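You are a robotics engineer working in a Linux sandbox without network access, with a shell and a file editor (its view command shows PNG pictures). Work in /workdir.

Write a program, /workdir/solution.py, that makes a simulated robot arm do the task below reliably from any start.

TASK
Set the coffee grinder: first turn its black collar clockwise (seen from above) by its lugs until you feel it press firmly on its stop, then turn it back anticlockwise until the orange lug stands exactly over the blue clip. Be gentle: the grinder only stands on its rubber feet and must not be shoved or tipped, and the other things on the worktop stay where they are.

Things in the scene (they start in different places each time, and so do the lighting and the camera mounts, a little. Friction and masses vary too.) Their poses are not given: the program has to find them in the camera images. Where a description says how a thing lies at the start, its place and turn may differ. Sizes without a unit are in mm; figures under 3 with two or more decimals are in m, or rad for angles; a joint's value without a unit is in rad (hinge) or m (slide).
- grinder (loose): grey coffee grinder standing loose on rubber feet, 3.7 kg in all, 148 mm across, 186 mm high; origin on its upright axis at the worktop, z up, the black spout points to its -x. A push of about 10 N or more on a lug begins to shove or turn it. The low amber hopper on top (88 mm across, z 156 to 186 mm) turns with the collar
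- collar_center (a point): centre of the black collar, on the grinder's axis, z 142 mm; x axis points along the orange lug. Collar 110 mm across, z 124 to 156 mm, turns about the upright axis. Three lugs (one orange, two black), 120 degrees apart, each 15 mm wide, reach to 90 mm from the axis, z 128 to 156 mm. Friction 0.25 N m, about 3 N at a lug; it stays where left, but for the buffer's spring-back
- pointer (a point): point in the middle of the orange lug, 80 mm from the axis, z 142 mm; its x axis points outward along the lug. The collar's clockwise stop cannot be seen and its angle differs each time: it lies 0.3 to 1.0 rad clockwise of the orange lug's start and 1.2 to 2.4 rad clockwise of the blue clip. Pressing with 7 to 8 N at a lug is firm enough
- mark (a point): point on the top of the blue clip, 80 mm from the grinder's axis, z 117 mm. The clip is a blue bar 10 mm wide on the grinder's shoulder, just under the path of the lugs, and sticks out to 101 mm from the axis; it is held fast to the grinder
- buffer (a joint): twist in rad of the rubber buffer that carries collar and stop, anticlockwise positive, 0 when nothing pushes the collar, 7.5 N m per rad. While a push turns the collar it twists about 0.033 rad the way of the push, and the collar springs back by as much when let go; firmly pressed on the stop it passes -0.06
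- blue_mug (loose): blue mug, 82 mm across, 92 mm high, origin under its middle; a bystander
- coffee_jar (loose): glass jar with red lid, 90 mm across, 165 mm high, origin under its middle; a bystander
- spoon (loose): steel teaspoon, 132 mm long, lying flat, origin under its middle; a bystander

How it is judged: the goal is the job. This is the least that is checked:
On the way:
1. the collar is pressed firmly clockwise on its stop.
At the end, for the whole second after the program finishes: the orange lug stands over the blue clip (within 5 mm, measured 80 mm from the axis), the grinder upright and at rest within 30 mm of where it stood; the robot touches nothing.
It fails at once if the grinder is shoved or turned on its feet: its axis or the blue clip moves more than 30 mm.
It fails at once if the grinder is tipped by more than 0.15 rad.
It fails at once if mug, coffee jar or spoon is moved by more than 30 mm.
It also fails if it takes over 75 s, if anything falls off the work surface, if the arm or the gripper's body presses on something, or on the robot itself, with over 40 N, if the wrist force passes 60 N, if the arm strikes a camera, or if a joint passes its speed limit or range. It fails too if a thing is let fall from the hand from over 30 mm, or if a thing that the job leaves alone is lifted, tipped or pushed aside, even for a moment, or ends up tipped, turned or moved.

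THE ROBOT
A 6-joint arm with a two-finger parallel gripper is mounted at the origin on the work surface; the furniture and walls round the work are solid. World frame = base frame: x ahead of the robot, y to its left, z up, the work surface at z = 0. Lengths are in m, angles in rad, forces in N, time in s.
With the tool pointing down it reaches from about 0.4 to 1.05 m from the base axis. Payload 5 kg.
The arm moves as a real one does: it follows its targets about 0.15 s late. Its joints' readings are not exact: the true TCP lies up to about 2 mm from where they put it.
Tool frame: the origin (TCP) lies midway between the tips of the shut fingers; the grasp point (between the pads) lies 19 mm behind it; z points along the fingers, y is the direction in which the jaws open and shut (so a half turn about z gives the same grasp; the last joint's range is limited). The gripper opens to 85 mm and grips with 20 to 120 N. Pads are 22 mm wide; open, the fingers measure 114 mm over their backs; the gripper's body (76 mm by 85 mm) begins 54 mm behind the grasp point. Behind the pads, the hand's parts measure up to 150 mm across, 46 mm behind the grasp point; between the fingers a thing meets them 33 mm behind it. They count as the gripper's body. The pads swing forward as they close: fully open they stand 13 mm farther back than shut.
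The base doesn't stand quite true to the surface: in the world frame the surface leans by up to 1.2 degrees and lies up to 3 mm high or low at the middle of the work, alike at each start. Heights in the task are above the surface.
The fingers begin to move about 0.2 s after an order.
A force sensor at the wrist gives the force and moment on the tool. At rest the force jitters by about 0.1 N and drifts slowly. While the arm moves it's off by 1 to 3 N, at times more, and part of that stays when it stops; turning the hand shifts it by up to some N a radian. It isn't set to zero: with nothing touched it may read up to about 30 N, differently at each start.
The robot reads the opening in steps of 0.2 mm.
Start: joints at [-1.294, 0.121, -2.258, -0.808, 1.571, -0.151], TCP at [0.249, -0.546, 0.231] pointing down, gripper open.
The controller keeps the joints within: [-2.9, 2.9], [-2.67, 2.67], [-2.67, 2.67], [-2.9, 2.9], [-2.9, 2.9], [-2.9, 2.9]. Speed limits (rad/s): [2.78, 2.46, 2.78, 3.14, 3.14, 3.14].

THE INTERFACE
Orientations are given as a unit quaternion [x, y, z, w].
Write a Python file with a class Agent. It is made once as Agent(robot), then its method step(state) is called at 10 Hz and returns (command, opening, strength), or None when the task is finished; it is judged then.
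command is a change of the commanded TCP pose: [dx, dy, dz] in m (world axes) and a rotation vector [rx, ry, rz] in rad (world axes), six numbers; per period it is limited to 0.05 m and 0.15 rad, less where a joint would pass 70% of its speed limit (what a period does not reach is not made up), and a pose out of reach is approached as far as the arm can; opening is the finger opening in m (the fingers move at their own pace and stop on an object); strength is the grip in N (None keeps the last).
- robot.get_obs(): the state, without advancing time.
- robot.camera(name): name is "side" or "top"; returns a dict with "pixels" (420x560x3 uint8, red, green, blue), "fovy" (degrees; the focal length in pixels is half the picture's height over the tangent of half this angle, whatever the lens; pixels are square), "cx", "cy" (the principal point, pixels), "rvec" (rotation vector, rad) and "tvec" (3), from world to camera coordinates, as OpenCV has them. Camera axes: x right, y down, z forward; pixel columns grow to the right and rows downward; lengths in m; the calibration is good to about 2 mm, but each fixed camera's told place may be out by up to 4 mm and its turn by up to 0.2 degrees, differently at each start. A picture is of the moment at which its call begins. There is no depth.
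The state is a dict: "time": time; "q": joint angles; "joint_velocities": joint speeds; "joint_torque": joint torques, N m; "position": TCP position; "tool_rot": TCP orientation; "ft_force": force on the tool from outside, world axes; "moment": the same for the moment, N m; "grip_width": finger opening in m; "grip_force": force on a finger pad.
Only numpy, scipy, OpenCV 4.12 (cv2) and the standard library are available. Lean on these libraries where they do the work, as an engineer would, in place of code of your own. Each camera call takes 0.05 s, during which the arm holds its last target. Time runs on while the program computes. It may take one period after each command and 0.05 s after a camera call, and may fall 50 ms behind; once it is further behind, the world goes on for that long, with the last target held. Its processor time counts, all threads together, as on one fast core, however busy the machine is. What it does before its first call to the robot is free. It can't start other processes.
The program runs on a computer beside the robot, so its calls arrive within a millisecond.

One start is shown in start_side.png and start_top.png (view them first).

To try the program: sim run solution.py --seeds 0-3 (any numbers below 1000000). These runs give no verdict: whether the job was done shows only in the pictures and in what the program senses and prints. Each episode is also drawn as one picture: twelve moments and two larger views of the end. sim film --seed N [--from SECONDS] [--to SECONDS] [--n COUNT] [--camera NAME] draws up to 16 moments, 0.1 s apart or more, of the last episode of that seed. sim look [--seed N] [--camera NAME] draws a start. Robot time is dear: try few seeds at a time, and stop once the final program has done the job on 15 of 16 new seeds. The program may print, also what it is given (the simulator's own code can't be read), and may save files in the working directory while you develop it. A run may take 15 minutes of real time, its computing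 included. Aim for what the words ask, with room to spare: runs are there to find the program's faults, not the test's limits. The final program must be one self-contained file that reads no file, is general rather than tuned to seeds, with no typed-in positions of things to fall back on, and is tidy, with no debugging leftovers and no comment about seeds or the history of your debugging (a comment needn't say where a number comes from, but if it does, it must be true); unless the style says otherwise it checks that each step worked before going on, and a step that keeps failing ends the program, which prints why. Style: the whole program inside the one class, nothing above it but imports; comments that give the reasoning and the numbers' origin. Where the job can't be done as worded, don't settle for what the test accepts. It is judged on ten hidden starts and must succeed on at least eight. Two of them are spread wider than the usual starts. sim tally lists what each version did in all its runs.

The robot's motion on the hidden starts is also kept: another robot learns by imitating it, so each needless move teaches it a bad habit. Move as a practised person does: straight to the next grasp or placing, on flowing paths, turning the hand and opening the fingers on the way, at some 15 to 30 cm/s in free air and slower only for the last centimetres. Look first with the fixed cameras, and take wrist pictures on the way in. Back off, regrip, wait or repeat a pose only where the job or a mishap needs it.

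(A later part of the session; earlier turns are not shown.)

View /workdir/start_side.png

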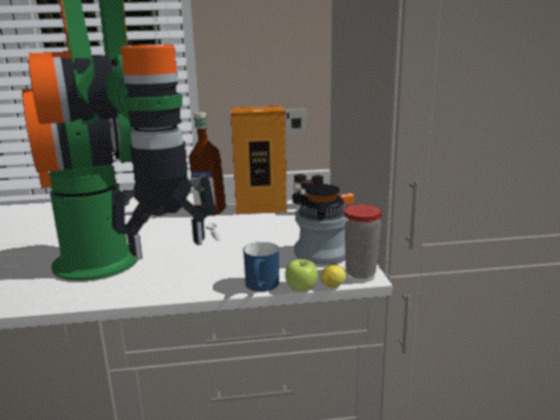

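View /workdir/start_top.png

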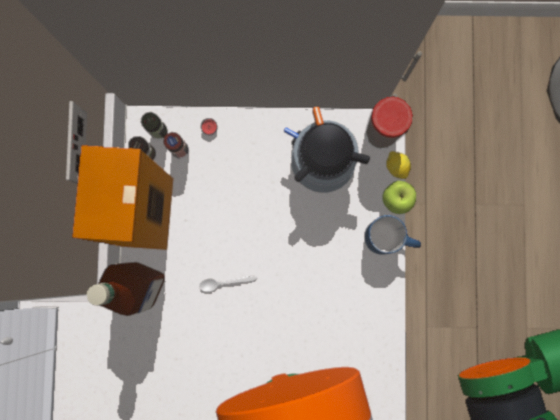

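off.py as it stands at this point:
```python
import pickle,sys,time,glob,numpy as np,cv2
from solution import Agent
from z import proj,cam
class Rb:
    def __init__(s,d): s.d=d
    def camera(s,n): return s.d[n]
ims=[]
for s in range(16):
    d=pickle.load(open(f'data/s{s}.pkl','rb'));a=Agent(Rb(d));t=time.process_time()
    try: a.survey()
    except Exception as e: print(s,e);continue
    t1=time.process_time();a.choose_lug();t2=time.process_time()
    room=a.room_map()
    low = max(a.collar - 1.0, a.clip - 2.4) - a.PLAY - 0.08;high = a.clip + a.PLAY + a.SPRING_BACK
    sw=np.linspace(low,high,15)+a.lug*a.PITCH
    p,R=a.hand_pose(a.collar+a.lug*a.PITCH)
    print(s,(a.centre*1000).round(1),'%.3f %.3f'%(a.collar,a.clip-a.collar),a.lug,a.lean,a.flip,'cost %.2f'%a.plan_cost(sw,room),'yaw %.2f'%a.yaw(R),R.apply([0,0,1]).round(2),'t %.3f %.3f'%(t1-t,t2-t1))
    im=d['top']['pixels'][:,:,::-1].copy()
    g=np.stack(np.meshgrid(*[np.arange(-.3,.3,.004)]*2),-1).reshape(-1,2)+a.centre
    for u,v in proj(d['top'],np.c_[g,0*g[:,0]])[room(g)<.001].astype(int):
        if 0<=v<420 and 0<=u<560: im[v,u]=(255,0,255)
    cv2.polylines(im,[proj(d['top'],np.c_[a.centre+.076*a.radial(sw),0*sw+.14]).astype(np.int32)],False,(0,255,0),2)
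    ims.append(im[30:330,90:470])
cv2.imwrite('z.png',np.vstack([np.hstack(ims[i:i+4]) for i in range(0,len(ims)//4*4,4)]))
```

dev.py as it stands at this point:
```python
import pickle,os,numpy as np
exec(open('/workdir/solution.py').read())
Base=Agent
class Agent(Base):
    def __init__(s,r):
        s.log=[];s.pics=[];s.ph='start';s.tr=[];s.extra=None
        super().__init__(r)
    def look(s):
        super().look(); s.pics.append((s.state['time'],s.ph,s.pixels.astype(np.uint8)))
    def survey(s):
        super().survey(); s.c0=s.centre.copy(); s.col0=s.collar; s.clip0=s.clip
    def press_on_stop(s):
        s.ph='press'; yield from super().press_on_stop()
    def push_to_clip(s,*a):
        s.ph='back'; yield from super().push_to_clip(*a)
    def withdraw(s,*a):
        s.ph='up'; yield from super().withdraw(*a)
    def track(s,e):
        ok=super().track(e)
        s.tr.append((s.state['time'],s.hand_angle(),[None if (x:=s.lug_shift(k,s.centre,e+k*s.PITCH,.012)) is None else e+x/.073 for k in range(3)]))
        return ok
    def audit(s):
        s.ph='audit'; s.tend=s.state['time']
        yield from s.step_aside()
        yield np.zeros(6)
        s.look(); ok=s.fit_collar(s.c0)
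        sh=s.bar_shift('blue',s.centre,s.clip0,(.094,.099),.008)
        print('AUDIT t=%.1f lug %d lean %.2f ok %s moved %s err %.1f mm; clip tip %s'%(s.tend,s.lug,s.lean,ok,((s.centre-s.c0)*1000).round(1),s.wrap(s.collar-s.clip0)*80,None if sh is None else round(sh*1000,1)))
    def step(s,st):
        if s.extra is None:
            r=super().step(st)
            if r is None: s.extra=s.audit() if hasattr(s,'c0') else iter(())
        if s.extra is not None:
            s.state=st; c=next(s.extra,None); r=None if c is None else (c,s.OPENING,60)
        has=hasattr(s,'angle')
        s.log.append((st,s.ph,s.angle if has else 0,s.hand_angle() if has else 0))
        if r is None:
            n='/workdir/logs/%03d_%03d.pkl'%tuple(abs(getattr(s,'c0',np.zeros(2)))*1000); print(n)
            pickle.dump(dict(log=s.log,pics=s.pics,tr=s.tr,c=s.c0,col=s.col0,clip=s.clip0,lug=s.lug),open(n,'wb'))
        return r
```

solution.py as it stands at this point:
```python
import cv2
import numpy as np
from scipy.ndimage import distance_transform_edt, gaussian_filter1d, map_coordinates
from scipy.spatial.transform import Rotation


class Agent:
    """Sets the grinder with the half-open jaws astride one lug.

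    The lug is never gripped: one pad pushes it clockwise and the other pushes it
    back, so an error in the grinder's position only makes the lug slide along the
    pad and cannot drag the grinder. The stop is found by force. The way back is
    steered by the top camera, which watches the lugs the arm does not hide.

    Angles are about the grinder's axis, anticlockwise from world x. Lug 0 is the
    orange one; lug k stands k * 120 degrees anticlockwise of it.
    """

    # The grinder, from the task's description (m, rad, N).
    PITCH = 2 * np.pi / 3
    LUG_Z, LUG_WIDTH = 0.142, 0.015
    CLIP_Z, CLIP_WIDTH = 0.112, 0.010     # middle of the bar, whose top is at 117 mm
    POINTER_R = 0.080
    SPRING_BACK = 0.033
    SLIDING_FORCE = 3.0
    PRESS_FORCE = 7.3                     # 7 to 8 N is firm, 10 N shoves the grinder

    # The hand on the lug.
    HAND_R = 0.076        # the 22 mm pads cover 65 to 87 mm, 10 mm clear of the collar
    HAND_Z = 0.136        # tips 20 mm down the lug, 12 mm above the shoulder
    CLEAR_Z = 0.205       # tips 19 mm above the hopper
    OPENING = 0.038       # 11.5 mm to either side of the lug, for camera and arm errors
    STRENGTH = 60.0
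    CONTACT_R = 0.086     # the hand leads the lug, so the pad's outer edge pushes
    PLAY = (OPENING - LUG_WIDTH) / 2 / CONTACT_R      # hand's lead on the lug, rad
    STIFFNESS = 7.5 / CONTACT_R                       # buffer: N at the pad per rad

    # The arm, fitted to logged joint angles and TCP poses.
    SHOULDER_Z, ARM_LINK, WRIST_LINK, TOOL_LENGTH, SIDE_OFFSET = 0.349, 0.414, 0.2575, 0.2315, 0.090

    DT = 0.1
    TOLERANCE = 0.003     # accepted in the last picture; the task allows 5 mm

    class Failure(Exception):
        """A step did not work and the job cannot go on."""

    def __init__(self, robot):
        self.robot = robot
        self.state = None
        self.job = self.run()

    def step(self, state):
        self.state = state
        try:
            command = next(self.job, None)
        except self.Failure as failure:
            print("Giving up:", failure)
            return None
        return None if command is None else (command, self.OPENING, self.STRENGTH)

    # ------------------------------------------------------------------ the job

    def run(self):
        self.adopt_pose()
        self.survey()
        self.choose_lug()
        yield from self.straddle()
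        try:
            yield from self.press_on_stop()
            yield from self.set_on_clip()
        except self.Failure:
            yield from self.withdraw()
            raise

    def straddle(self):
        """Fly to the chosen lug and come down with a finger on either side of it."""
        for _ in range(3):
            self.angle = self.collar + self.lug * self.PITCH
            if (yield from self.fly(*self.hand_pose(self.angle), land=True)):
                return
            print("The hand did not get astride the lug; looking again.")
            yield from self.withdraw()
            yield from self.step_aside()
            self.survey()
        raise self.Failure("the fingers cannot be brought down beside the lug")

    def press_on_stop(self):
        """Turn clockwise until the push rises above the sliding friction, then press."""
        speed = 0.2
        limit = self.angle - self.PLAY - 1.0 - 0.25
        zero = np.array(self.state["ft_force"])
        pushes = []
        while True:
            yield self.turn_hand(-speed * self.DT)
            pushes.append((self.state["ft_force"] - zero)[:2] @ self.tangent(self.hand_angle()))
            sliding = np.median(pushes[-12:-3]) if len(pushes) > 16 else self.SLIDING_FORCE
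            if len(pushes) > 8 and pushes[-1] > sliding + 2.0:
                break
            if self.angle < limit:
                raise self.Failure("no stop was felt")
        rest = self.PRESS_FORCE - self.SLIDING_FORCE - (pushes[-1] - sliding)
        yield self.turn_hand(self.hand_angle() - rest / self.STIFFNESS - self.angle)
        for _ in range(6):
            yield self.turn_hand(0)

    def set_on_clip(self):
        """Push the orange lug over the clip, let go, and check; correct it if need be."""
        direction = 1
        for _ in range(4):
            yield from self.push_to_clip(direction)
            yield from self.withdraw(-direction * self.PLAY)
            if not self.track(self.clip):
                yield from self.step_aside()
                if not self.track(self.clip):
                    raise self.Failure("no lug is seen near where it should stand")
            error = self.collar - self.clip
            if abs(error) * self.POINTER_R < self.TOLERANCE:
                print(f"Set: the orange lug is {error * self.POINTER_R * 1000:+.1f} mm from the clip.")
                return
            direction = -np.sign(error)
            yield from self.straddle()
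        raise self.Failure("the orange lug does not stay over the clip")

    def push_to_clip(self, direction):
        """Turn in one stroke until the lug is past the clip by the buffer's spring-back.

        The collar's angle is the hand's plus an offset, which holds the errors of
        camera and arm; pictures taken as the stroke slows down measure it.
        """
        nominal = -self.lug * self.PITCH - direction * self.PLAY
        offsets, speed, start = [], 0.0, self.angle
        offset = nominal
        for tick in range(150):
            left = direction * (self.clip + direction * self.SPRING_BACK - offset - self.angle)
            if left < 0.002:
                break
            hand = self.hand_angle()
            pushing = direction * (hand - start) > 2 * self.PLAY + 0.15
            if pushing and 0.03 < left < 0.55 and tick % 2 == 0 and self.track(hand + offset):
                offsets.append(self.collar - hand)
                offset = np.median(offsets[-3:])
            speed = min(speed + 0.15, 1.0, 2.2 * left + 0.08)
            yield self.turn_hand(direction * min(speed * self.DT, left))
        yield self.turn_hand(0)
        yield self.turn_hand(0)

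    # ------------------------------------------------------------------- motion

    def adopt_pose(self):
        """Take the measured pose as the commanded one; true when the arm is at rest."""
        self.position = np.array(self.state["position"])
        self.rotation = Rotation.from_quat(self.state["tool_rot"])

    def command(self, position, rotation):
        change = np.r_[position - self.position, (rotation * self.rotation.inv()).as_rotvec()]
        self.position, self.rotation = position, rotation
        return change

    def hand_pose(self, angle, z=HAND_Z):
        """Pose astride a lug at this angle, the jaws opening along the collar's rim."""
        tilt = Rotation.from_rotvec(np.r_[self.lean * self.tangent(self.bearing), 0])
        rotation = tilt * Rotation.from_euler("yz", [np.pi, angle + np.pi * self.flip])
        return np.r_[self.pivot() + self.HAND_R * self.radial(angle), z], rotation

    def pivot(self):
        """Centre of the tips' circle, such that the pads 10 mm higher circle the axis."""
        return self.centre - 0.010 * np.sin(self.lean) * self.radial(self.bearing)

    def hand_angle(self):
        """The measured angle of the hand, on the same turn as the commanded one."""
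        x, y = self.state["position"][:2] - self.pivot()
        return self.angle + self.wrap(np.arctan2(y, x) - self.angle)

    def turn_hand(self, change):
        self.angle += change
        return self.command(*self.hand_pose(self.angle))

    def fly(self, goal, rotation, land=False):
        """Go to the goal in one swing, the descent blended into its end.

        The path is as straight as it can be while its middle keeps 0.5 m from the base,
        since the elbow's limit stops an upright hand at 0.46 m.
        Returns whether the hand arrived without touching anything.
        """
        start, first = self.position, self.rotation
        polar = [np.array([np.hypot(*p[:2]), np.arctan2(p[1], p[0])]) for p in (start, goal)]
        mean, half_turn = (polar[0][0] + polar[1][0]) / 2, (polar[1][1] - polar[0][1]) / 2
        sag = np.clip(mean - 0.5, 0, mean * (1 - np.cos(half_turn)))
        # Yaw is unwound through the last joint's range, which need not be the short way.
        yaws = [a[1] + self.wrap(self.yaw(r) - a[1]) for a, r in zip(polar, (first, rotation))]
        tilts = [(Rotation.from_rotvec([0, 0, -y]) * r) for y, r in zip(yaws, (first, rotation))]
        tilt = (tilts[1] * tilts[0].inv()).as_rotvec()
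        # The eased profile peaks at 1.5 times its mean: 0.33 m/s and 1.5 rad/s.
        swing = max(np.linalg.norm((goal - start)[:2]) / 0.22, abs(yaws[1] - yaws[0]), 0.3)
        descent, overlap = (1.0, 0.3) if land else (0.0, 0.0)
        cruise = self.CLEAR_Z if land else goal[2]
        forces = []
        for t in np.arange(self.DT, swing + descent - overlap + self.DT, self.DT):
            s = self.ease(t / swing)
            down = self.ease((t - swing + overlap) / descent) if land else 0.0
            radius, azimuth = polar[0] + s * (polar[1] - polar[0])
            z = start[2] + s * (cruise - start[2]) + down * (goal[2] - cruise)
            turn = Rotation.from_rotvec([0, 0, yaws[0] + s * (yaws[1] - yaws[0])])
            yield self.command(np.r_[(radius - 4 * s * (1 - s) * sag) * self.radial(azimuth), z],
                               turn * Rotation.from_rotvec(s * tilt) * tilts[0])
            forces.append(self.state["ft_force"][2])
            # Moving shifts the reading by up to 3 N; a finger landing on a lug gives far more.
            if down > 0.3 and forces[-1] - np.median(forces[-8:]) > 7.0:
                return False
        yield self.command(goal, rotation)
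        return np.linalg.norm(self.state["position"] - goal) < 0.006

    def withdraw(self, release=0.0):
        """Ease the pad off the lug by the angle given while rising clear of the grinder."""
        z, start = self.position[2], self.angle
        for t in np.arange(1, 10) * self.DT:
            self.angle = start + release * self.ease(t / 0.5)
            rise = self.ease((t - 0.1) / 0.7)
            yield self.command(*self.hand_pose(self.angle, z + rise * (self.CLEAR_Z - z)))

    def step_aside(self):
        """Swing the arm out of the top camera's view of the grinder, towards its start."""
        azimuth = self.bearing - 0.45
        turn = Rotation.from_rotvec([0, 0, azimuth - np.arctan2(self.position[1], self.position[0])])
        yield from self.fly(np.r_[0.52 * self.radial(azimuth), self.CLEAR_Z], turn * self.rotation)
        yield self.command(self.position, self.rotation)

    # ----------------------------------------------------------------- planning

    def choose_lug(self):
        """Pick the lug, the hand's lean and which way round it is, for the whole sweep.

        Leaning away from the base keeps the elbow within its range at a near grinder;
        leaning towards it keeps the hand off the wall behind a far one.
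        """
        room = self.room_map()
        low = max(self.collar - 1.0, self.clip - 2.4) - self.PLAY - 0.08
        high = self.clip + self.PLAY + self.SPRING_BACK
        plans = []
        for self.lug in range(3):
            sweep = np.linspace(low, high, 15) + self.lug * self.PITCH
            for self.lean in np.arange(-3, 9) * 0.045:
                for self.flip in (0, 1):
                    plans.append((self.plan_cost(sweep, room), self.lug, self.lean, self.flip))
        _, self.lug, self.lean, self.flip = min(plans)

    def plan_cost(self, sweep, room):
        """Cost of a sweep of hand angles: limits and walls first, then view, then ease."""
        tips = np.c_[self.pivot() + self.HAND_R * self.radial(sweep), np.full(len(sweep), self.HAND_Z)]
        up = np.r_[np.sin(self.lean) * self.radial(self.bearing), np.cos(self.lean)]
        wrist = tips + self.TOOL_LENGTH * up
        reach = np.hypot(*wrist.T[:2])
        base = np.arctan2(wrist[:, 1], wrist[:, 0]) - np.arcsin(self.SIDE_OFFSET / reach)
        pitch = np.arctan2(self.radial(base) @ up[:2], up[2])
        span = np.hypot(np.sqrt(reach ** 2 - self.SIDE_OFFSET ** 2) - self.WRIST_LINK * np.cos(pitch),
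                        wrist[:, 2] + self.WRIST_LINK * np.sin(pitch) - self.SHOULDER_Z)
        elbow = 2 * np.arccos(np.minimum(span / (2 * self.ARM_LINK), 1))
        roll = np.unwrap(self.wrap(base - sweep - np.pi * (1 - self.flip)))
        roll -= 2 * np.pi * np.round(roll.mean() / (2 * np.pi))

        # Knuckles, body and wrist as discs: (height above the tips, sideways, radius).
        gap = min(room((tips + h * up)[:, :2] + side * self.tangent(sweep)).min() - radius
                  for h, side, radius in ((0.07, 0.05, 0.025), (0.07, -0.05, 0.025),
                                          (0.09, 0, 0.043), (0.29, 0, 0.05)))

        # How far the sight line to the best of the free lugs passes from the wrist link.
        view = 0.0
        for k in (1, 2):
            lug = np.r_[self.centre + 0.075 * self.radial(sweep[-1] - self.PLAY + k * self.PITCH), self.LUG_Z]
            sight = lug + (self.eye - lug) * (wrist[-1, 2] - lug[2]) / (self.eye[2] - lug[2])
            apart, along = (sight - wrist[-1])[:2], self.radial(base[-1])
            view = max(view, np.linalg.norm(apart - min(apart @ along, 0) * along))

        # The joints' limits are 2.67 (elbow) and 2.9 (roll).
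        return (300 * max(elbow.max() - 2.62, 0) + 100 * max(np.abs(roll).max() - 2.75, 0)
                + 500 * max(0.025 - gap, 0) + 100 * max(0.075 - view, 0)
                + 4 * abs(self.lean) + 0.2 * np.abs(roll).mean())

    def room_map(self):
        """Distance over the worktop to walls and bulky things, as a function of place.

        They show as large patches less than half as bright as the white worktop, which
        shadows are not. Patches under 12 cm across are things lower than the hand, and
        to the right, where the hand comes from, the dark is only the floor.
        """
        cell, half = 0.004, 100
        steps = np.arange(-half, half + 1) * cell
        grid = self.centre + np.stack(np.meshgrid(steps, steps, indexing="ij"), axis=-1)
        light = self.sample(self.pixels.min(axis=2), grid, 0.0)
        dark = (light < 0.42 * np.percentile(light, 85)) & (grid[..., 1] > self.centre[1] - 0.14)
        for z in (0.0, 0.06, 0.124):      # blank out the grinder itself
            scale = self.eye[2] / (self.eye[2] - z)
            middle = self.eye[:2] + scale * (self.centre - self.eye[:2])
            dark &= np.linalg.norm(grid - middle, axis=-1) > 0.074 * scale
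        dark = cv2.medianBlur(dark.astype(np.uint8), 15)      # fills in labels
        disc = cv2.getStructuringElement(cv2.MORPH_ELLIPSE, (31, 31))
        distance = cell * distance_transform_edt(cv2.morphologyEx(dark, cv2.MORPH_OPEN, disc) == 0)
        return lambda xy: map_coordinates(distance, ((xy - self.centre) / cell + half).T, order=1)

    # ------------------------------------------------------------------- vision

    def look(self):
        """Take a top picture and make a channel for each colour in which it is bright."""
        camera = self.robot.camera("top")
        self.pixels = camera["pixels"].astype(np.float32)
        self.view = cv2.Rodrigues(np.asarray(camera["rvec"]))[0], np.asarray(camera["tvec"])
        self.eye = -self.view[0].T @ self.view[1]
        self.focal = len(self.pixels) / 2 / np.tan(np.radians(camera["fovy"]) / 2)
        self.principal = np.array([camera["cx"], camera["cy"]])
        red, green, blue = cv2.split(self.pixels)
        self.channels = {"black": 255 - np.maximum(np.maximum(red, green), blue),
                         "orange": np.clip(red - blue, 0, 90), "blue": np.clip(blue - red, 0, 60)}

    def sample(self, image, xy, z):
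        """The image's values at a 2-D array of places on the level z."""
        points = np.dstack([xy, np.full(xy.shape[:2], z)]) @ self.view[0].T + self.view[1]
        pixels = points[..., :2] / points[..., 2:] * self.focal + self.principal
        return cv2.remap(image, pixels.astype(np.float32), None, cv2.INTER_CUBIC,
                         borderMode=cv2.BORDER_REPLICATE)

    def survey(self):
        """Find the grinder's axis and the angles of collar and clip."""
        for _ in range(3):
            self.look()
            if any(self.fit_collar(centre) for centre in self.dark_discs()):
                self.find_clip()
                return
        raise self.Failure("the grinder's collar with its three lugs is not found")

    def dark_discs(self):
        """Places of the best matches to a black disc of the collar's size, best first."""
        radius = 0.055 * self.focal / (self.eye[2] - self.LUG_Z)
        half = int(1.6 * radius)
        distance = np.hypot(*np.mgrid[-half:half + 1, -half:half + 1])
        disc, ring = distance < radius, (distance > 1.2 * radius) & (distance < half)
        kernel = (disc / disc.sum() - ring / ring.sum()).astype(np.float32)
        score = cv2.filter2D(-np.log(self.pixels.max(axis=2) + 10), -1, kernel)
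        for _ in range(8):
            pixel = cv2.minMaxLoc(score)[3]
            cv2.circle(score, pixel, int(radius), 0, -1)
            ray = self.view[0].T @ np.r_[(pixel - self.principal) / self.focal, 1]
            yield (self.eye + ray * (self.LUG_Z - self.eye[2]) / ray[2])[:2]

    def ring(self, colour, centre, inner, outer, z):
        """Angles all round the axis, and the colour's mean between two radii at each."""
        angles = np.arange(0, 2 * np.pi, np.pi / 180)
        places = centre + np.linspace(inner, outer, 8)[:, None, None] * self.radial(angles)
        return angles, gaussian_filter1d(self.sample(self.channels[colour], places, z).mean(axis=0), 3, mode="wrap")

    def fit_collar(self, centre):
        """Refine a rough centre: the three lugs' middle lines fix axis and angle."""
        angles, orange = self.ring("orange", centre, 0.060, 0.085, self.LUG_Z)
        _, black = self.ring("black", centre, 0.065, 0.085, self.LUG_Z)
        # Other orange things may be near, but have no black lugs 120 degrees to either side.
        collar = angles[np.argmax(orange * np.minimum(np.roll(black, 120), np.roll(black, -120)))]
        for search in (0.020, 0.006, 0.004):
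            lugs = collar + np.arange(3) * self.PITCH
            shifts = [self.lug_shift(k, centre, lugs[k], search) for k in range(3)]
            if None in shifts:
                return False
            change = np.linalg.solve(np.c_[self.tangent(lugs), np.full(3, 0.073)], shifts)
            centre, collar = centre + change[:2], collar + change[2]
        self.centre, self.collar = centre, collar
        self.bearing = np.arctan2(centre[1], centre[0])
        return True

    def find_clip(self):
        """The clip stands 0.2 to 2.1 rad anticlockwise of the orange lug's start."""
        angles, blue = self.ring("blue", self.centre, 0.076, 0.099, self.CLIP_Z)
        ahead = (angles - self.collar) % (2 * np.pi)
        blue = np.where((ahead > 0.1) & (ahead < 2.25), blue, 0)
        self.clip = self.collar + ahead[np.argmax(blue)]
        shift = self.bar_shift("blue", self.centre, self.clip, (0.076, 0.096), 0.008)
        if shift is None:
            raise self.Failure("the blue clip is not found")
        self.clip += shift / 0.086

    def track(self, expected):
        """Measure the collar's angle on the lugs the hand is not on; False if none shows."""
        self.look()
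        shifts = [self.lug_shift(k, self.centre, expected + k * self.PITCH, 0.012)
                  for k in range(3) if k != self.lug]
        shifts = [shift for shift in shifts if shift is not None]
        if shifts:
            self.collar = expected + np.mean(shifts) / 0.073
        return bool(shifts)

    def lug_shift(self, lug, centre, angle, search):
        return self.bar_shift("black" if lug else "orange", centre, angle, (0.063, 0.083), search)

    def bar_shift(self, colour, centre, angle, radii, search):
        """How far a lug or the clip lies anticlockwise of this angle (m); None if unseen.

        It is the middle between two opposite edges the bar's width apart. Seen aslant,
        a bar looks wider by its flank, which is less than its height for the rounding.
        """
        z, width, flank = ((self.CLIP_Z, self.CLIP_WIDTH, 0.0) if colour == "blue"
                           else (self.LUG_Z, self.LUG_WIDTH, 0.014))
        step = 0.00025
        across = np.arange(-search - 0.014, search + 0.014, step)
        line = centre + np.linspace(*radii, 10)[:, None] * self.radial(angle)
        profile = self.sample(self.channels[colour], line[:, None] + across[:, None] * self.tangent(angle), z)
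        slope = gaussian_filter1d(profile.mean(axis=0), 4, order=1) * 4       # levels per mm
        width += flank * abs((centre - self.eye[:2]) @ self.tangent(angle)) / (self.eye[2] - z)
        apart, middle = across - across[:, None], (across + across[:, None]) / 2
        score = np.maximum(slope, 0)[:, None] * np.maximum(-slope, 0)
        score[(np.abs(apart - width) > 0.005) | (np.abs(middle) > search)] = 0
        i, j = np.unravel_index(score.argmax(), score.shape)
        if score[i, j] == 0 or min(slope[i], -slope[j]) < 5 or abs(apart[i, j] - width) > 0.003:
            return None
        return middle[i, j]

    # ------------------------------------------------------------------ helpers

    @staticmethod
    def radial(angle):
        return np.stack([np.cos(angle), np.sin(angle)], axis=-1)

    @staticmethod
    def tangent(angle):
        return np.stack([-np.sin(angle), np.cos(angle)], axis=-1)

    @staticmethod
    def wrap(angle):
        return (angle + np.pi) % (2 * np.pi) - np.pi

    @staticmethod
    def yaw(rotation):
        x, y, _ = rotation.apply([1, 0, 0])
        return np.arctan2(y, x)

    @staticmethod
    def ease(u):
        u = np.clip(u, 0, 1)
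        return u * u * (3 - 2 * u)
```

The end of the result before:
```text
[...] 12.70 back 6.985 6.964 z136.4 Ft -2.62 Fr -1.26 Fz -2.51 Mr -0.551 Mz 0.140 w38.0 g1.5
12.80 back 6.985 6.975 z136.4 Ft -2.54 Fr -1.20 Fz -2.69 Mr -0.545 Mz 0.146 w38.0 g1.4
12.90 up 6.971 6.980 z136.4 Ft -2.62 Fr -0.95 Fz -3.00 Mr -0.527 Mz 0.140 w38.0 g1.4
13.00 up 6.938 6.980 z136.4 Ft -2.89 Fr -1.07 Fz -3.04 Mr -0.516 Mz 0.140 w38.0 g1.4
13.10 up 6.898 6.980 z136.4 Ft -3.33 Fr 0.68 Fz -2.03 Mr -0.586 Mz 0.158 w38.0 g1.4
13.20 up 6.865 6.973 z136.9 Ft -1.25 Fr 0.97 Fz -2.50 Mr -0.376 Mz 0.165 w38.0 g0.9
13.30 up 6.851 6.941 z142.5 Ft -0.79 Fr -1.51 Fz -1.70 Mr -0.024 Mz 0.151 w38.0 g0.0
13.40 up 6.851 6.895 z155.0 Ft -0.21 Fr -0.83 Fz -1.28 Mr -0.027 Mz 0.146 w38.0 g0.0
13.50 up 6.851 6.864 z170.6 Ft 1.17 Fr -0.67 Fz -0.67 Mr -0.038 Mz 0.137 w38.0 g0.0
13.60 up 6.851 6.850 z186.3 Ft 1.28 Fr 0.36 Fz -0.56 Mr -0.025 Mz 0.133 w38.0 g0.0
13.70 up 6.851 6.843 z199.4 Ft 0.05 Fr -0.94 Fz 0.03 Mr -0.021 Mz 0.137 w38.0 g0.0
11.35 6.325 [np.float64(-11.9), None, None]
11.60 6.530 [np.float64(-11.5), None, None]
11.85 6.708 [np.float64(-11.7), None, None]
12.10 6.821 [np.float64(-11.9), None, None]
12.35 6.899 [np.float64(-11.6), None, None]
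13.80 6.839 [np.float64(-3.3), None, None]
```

```bash
cd /workdir; cat > tq.py <<'E'
import pickle,sys,numpy as np
from scipy.spatial.transform import Rotation as Ro
np.set_printoptions(precision=2,suppress=True,linewidth=220)
for n in sys.argv[1:]:
    d=pickle.load(open(n,'rb')); L=[l for l in d['log']]
    i0=next(i for i,l in enumerate(L) if l[1]=='press'); i1=next(i for i,l in enumerate(L) if l[1]=='back')
    free=next(l[0] for l in L[i1+2:] if l[0]['grip_force']==0)
    top=[l[0] for l in L[i1-2:i1+2]]
    F=np.mean([s['ft_force'] for s in top],0)-np.mean([l[0]['ft_force'] for l in L[i1+5:i1+9] if l[0]['grip_force']==0],0);M=np.mean([s['moment'] for s in top],0)-free['moment']
    print(n,'lever',np.linalg.norm(M[:2])/np.linalg.norm(F[:2]))
    def tq(s,z):
        M=s['moment']-z['moment']; ax=Ro.from_quat(s['tool_rot']).apply([0,0,1])
        F=np.cross(M,ax)/.185; arm=s['position']-.195*ax-np.r_[d['c'],0]
        return (M+np.cross(arm,F))[2]
    print(np.array([-tq(l[0],L[i0][0]) for l in L[i0:i1+12]]))
    print('peak vs released', max(-tq(l[0],free) for l in L[i1-6:i1+2]).round(3))
E
python3 tq.py logs/*
```

View /workdir/pics/film_19_2.png

```text
logs/448_086.pkl lever 0.1804950954844941
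[-0.    0.    0.    0.01 -0.    0.    0.01  0.01  0.01  0.01 -0.13 -0.25 -0.27 -0.26 -0.26 -0.26 -0.26 -0.27 -0.27 -0.27 -0.27 -0.27 -0.27 -0.27 -0.27 -0.28 -0.27 -0.28 -0.27 -0.27 -0.27 -0.27 -0.28 -0.34 -0.48 -0.58
 -0.6  -0.59 -0.6  -0.6  -0.6  -0.59 -0.59 -0.55 -0.41 -0.15 -0.01 -0.    0.    0.2   0.32  0.3   0.31]
peak vs released -0.572
logs/480_015.pkl lever 0.18215819388064952
[-0.   -0.   -0.01 -0.01 -0.01  0.    0.01 -0.   -0.1  -0.23 -0.26 -0.25 -0.26 -0.26 -0.26 -0.26 -0.26 -0.26 -0.28 -0.27 -0.26 -0.27 -0.27 -0.28 -0.28 -0.28 -0.28 -0.29 -0.29 -0.29 -0.29 -0.3  -0.29 -0.3  -0.31 -0.3
 -0.31 -0.31 -0.32 -0.32 -0.33 -0.33 -0.33 -0.33 -0.35 -0.34 -0.34 -0.34 -0.35 -0.42 -0.56 -0.68 -0.78 -0.78 -0.78 -0.78 -0.79 -0.78 -0.78 -0.78 -0.72 -0.58 -0.32 -0.07 -0.07 -0.06 -0.04  0.25  0.26  0.26]
peak vs released -0.711
```

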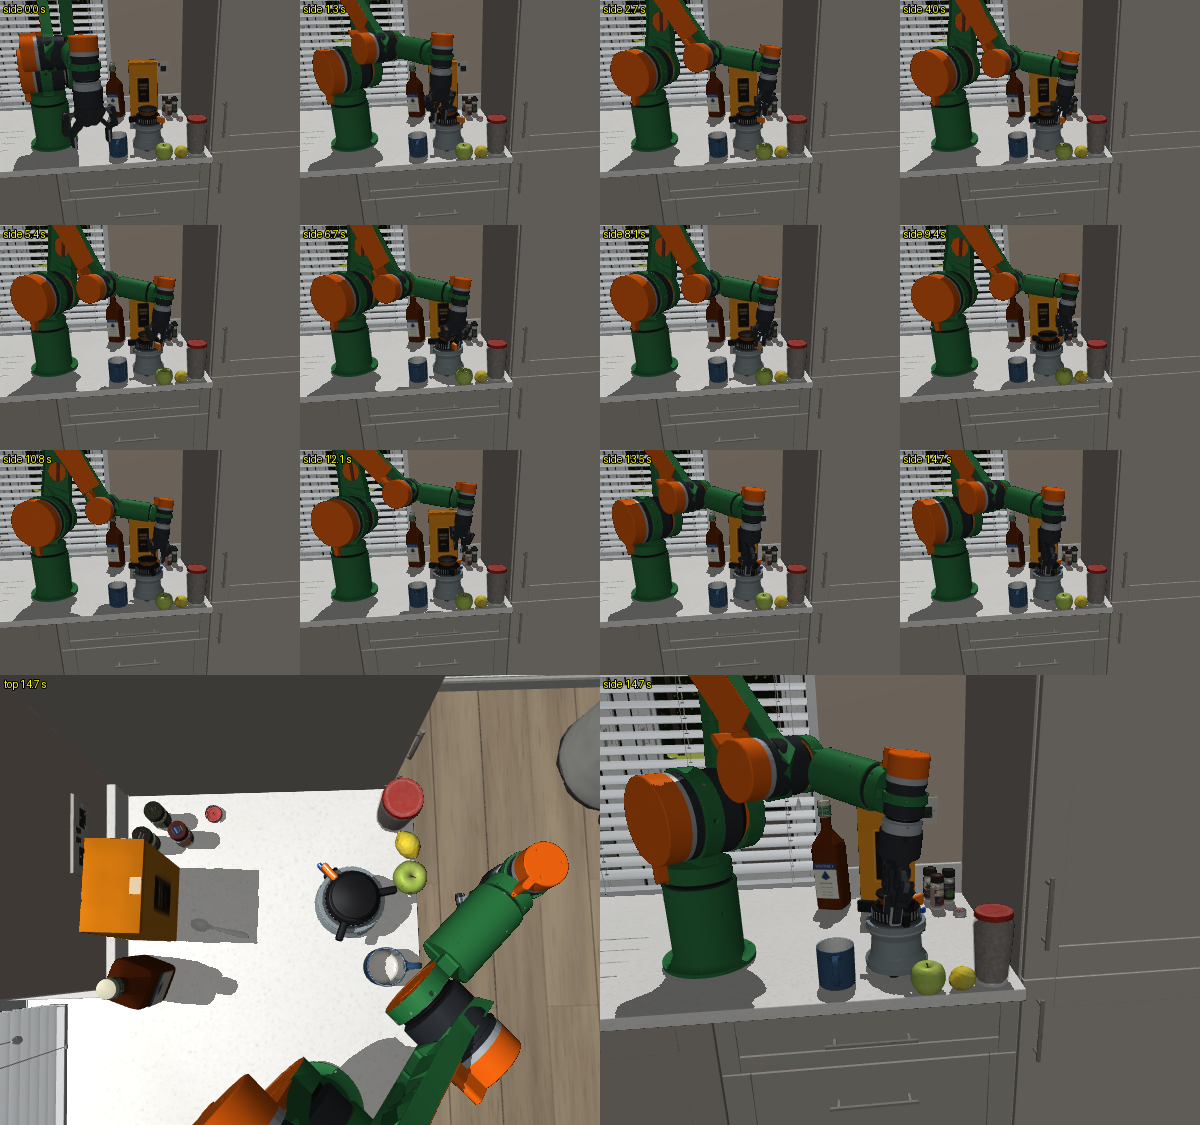

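```bash
cd /workdir; python3 - <<'E'
s=open('solution.py').read()
def rep(a,b):
    global s
    assert s.count(a)==1,a
    s=s.replace(a,b)
def between(a,b,new):
    global s
    i=s.index(a);j=s.index(b,i); s=s[:i]+new+s[j:]
rep("(m, rad, N).","(m, rad, N m).")
rep("The stop is found by force.","The stop is found by feel.")
between("    SLIDING_FORCE","\n    # The hand on","""    FRICTION = 0.25
    FIRM = 0.61           # 7.6 N at the pointer; the buffer needs 0.45, about 0.8 shoves the grinder
""")
between("    CONTACT_R =","\n    # The arm, fitted","""    PLAY = (OPENING - LUG_WIDTH) / 2 / 0.086    # the hand's lead (rad); the pad's outer edge pushes
    STIFFNESS = 6.5       # N m per rad on the stop, measured: the buffer's 7.5 less the hand's give
    SENSOR_LEVER = 0.183  # wrist sensor to the lug, from the measured ratio of moment to force
""")
between("    def press_on_stop","    def set_on_clip",'''    def press_on_stop(self):
        """Turn clockwise until the torque rises above the sliding friction, then press.

        The sensor's zero drifts as the hand turns, so only the rise over the friction
        just felt is trusted. At 0.25 rad/s the arm's lag carries it on for less than
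        the press needs anyway.
        """
        zero = np.array(self.state["moment"])
        limit = self.angle - self.PLAY - 1.0 - 0.25       # the farthest stop, and a margin
        torques = []
        while self.angle > limit:
            yield self.turn_hand(-0.25 * self.DT)
            torques.append(self.torque(zero))
            recent = [torque for torque in torques[-8:-2] if torque > self.FRICTION / 2]
            sliding = np.median(recent) if len(recent) >= 3 else self.FRICTION
            if torques[-1] - sliding > 0.10:
                if (yield from self.press(zero, sliding + self.FIRM - self.FRICTION)):
                    return
        raise self.Failure("no firm stop was felt within the collar's travel")

    def press(self, zero, wanted):
        """Wind the buffer up to the torque wanted; False if the collar slides on instead."""
        for _ in range(3):
            missing = wanted - self.torque(zero)
            yield self.turn_hand(self.hand_angle() - missing / self.STIFFNESS - self.angle)
            for _ in range(3):
                yield self.turn_hand(0)
            if self.torque(zero) > wanted - 0.06:
                return True
        return False

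    def torque(self, zero):
        """Torque with which the hand turns the collar clockwise, about the grinder's axis.

        The push is worked out from the wrist's moment, which in motion is about ten
        times steadier than the force reading.
        """
        moment = self.state["moment"] - zero
        along = Rotation.from_quat(self.state["tool_rot"]).apply([0, 0, 1])
        force = np.cross(moment, along) / self.SENSOR_LEVER
        sensor = self.state["position"] - (self.SENSOR_LEVER + 0.010) * along
        return (moment + np.cross(sensor - np.r_[self.centre, 0], force))[2]

''')
between("    def set_on_clip","    # ------------------------------------------------------------------- motion",'''    def set_on_clip(self):
        """Push the orange lug over the clip, let go, and check; correct it if need be."""
        direction = 1
        for _ in range(4):
            yield from self.push_to_clip(direction)
            yield from self.withdraw(-direction * self.PLAY)
            if not self.clip_seen:
                yield from self.step_aside()
                self.survey()
            elif not self.track(self.clip):
                yield from self.step_aside()
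                if not self.track(self.clip):
                    raise self.Failure("no lug is seen near where it should stand")
            error = self.collar - self.clip
            if self.clip_seen and abs(error) * self.POINTER_R < self.TOLERANCE:
                print(f"Set: the orange lug is {error * self.POINTER_R * 1000:+.1f} mm from the clip.")
                return
            direction = -np.sign(error)
            yield from self.straddle()
        raise self.Failure("the orange lug could not be set over the clip")

    def push_to_clip(self, direction):
        """Turn in one stroke until the lug is past the clip by the buffer's spring-back.

        The collar's angle is the hand's plus an offset, which holds the errors of
        camera and arm; pictures taken as the stroke slows down measure it. While the
        clip has not been seen in full, the stroke ends 0.5 rad short and leaves it bare.
        """
        offset = self.offsets.get(direction, -direction * self.PLAY)
        measured, speed, start, tick = [], 0.0, self.angle, 0
        while True:
            goal = self.clip + direction * (self.SPRING_BACK if self.clip_seen else -0.5)
            left = direction * (goal - offset + self.lug * self.PITCH - self.angle)
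            if left < 0.002:
                break
            hand = self.hand_angle()
            pushing = direction * (hand - start) > 2 * self.PLAY + 0.15
            if pushing and 0.03 < left < 0.55 and tick % 2 == 0:
                hand -= self.lug * self.PITCH
                if self.track(hand + offset):
                    measured.append(self.collar - hand)
                    offset = np.median(measured[-3:])
                if not self.clip_seen:
                    self.measure_clip(hand + offset)
            # Up to 1 rad/s (8 cm/s at the lug), slowing in proportion to what is left.
            speed = min(speed + 0.15, 1.0, 2.2 * left + 0.10)
            yield self.turn_hand(direction * min(speed * self.DT, left))
            tick += 1
        for _ in range(2):                                # the arm is 0.15 s behind
            yield self.turn_hand(0)
        self.pushed_to = self.angle - self.lug * self.PITCH

''')
rep('''            direction = -np.sign(error)
            yield''','''            # A miss shows the true offset: the same on both pads, but for the play.
            slip = self.collar + direction * (self.SPRING_BACK + self.PLAY) - pushed_to
            direction = -np.sign(error)
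            offset = self.wrap(slip) - direction * self.PLAY
            yield''')
rep('''        direction = 1
        for _ in range(4):
            yield from self.push_to_clip(direction)
''','''        direction, offset = 1, -self.PLAY
        for _ in range(4):
            yield from self.push_to_clip(direction, offset)
            pushed_to = self.angle - self.lug * self.PITCH
''')
rep("def push_to_clip(self, direction):","def push_to_clip(self, direction, offset):")
rep("        offset = self.offsets.get(direction, -direction * self.PLAY)\n","")
rep("        self.pushed_to = self.angle - self.lug * self.PITCH\n","")
between("    def find_clip","    def track",'''    def find_clip(self):
        """The clip stands 0.2 to 2.1 rad anticlockwise of the orange lug's start.

        If no blue shows there, it can only be under the black lug at 2.09 rad.
        """
        angles, blue = self.ring("blue", self.centre, 0.076, 0.099, self.CLIP_Z)
        ahead = (angles - self.collar) % (2 * np.pi)
        blue = np.where((ahead > 0.1) & (ahead < 2.25), blue, 0)
        self.clip = self.collar + (ahead[np.argmax(blue)] if blue.max() > 25 else self.PITCH)
        self.clip_seen = False
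        self.measure_clip(self.collar)

    def measure_clip(self, collar):
        """Refine the clip's angle, unless the camera sees a lug overlap its edge."""
        slant = (self.centre - self.eye[:2]) @ self.tangent(self.clip) / (self.eye[2] - self.LUG_Z)
        lugs = self.wrap(collar + np.arange(3) * self.PITCH - self.clip)
        apart = np.abs(0.086 * lugs + (self.LUG_Z - self.CLIP_Z) * slant).min()
        if apart > (self.LUG_WIDTH + self.CLIP_WIDTH) / 2 + 0.003:
            shift = self.bar_shift("blue", self.centre, self.clip, (0.076, 0.096), 0.015)
            if shift is not None:
                self.clip, self.clip_seen = self.clip + shift / 0.086, True

''')
rep('''> 7.0:
                return False''','''> 7.0:
                yield self.command(self.state["position"] + [0, 0, 0.005], self.rotation)
                return False''')
rep('''turn * self.rotation)
        yield self.command(self.position, self.rotation)
''','''turn * self.rotation)
        for _ in range(2):
            yield np.zeros(6)
        self.adopt_pose()
''')
rep("They show as large patches less than half as bright as the white worktop, which\n        shadows are not.","They show as large patches well under half as bright as the white worktop, which\n        shadows are not.")
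open('solution.py','w').write(s)

d=open('dev.py').read()
d=d.replace("    def push_to_clip(s,*a):","""    def press(s,z,w):
        ok=yield from super().press(z,w)
        print('press',ok,'net %.3f raw %.3f turned %.2f t %.1f'%(s.torque(z)-w+s.FIRM,s.torque(z),s.col0+s.lug*s.PITCH-s.hand_angle()-s.PLAY,s.state['time'])); return ok
    def push_to_clip(s,*a):""")
d=d.replace("s.c0=s.centre.copy(); s.col0=s.collar; s.clip0=s.clip","\n        if not hasattr(s,'c0'): s.c0=s.centre.copy(); s.col0=s.collar; s.seen0=s.clip_seen").replace("super().survey(); \n","super().survey()\n")
d=d.replace("s.ph='audit';","s.ph='audit'; s.clip0=s.clip; print('seen at start',s.seen0,'tracks',[sum(x is not None for k,x in enumerate(t[2]) if k!=s.lug) for t in s.tr]);")
open('dev.py','w').write(d)
E
python3 off.py | cut -c1-50; sim run dev.py --seeds 11; sim run dev.py --seeds 13;  sim run dev.py --seeds 0; sim run dev.py --seeds 7
```

```text
0 [544.9 123.9] 4.913 1.129 1 0.0 1 cost 0.15 yaw 
1 [464.5 119.8] 4.478 0.985 1 0.0 1 cost 0.11 yaw 
2 [448.5 -86.1] 5.546 1.440 0 0.135 1 cost 0.67 ya
3 [469.1 -36.5] 4.208 1.363 1 0.045 1 cost 0.32 ya
4 [588.4  33.8] 4.650 0.789 2 0.0 0 cost 0.16 yaw 
5 [564.2  -6. ] 0.178 1.415 1 0.0 0 cost 0.18 yaw 
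6 [480.2  15.2] 3.893 0.818 1 0.0 1 cost 0.11 yaw 
7 [566.8  73.8] 3.808 1.840 2 0.0 0 cost 0.21 yaw 
8 [509.2  38.3] 5.677 0.892 0 0.0 1 cost 0.13 yaw 
9 [511.8 115.1] 3.396 0.995 1 0.0 1 cost 0.17 yaw 
10 [548.8 111.4] 2.021 0.802 2 0.0 1 cost 0.11 yaw
11 [519.9  -4.1] 1.417 1.925 2 0.0 1 cost 0.13 yaw
12 [516.3  20.5] 3.353 0.965 1 0.0 1 cost 0.15 yaw
13 [598.  -28.4] 2.851 1.599 0 0.0 0 cost 0.17 yaw
14 [596.    1.1] 3.724 0.909 0 0.0 0 cost 0.17 yaw
15 [512.  144.3] 0.276 0.731 0 0.0 1 cost 0.10 yaw
seed 11: ran (13.85 s)
  peaks (forces smoothed over 0.04 s; joint_speed as a share of its limit): {'wrist_N': 8.82, 'joint_speed': 0.29}
  printed:
    press True net 0.600 raw 0.604 turned 0.37 t 6.0
    Set: the orange lug is +1.0 mm from the clip.
    seen at start True tracks [1, 2, 2, 2, 2]
    AUDIT t=10.7 lug 2 lean 0.00 ok True moved [-0.8  0.1] err 1.4 mm; clip tip 0.1
    /workdir/logs/519_004.pkl
seed 11 drawn, picture: /workdir/pics/film_20_11.png
1 run
seed 13: ran (15.25 s)
  peaks (forces smoothed over 0.04 s; joint_speed as a share of its limit): {'wrist_N': 6.63, 'joint_speed': 0.36}
  printed:
    press True net 0.626 raw 0.798 turned 0.79 t 7.8
    Set: the orange lug is +0.2 mm from the clip.
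    seen at start True tracks [2, 2, 2, 2, 2]
    AUDIT t=12.6 lug 0 lean 0.00 ok True moved [ 0.4 -0.3] err 0.6 mm; clip tip -0.7
    /workdir/logs/597_028.pkl
seed 13 drawn, picture: /workdir/pics/film_21_13.png
1 run
seed 0: ran (16.5 s)
  peaks (forces smoothed over 0.04 s; joint_speed as a share of its limit): {'wrist_N': 8.57, 'joint_speed': 0.3}
  printed:
    press True net 0.603 raw 0.663 turned 0.82 t 8.8
    Set: the orange lug is +0.5 mm from the clip.
    seen at start True tracks [2, 2, 2, 2, 2, 2]
    AUDIT t=13.2 lug 1 lean 0.00 ok True moved [-0.3  0.2] err 0.6 mm; clip tip None
    /workdir/logs/544_123.pkl
seed 0 drawn, picture: /workdir/pics/film_22_0.png
1 run
seed 7: ran (14.35 s)
  peaks (forces smoothed over 0.04 s; joint_speed as a share of its limit): {'wrist_N': 8.93, 'joint_speed': 0.37}
  printed:
    press True net 0.652 raw 0.688 turned 0.39 t 6.8
    Set: the orange lug is +0.4 mm from the clip.
    seen at start True tracks [2, 2, 2, 2, 2]
    AUDIT t=11.6 lug 2 lean 0.00 ok True moved [0.4 0.8] err 0.0 mm; clip tip None
    /workdir/logs/566_073.pkl
seed 7 drawn, picture: /workdir/pics/film_23_7.png
1 run
```

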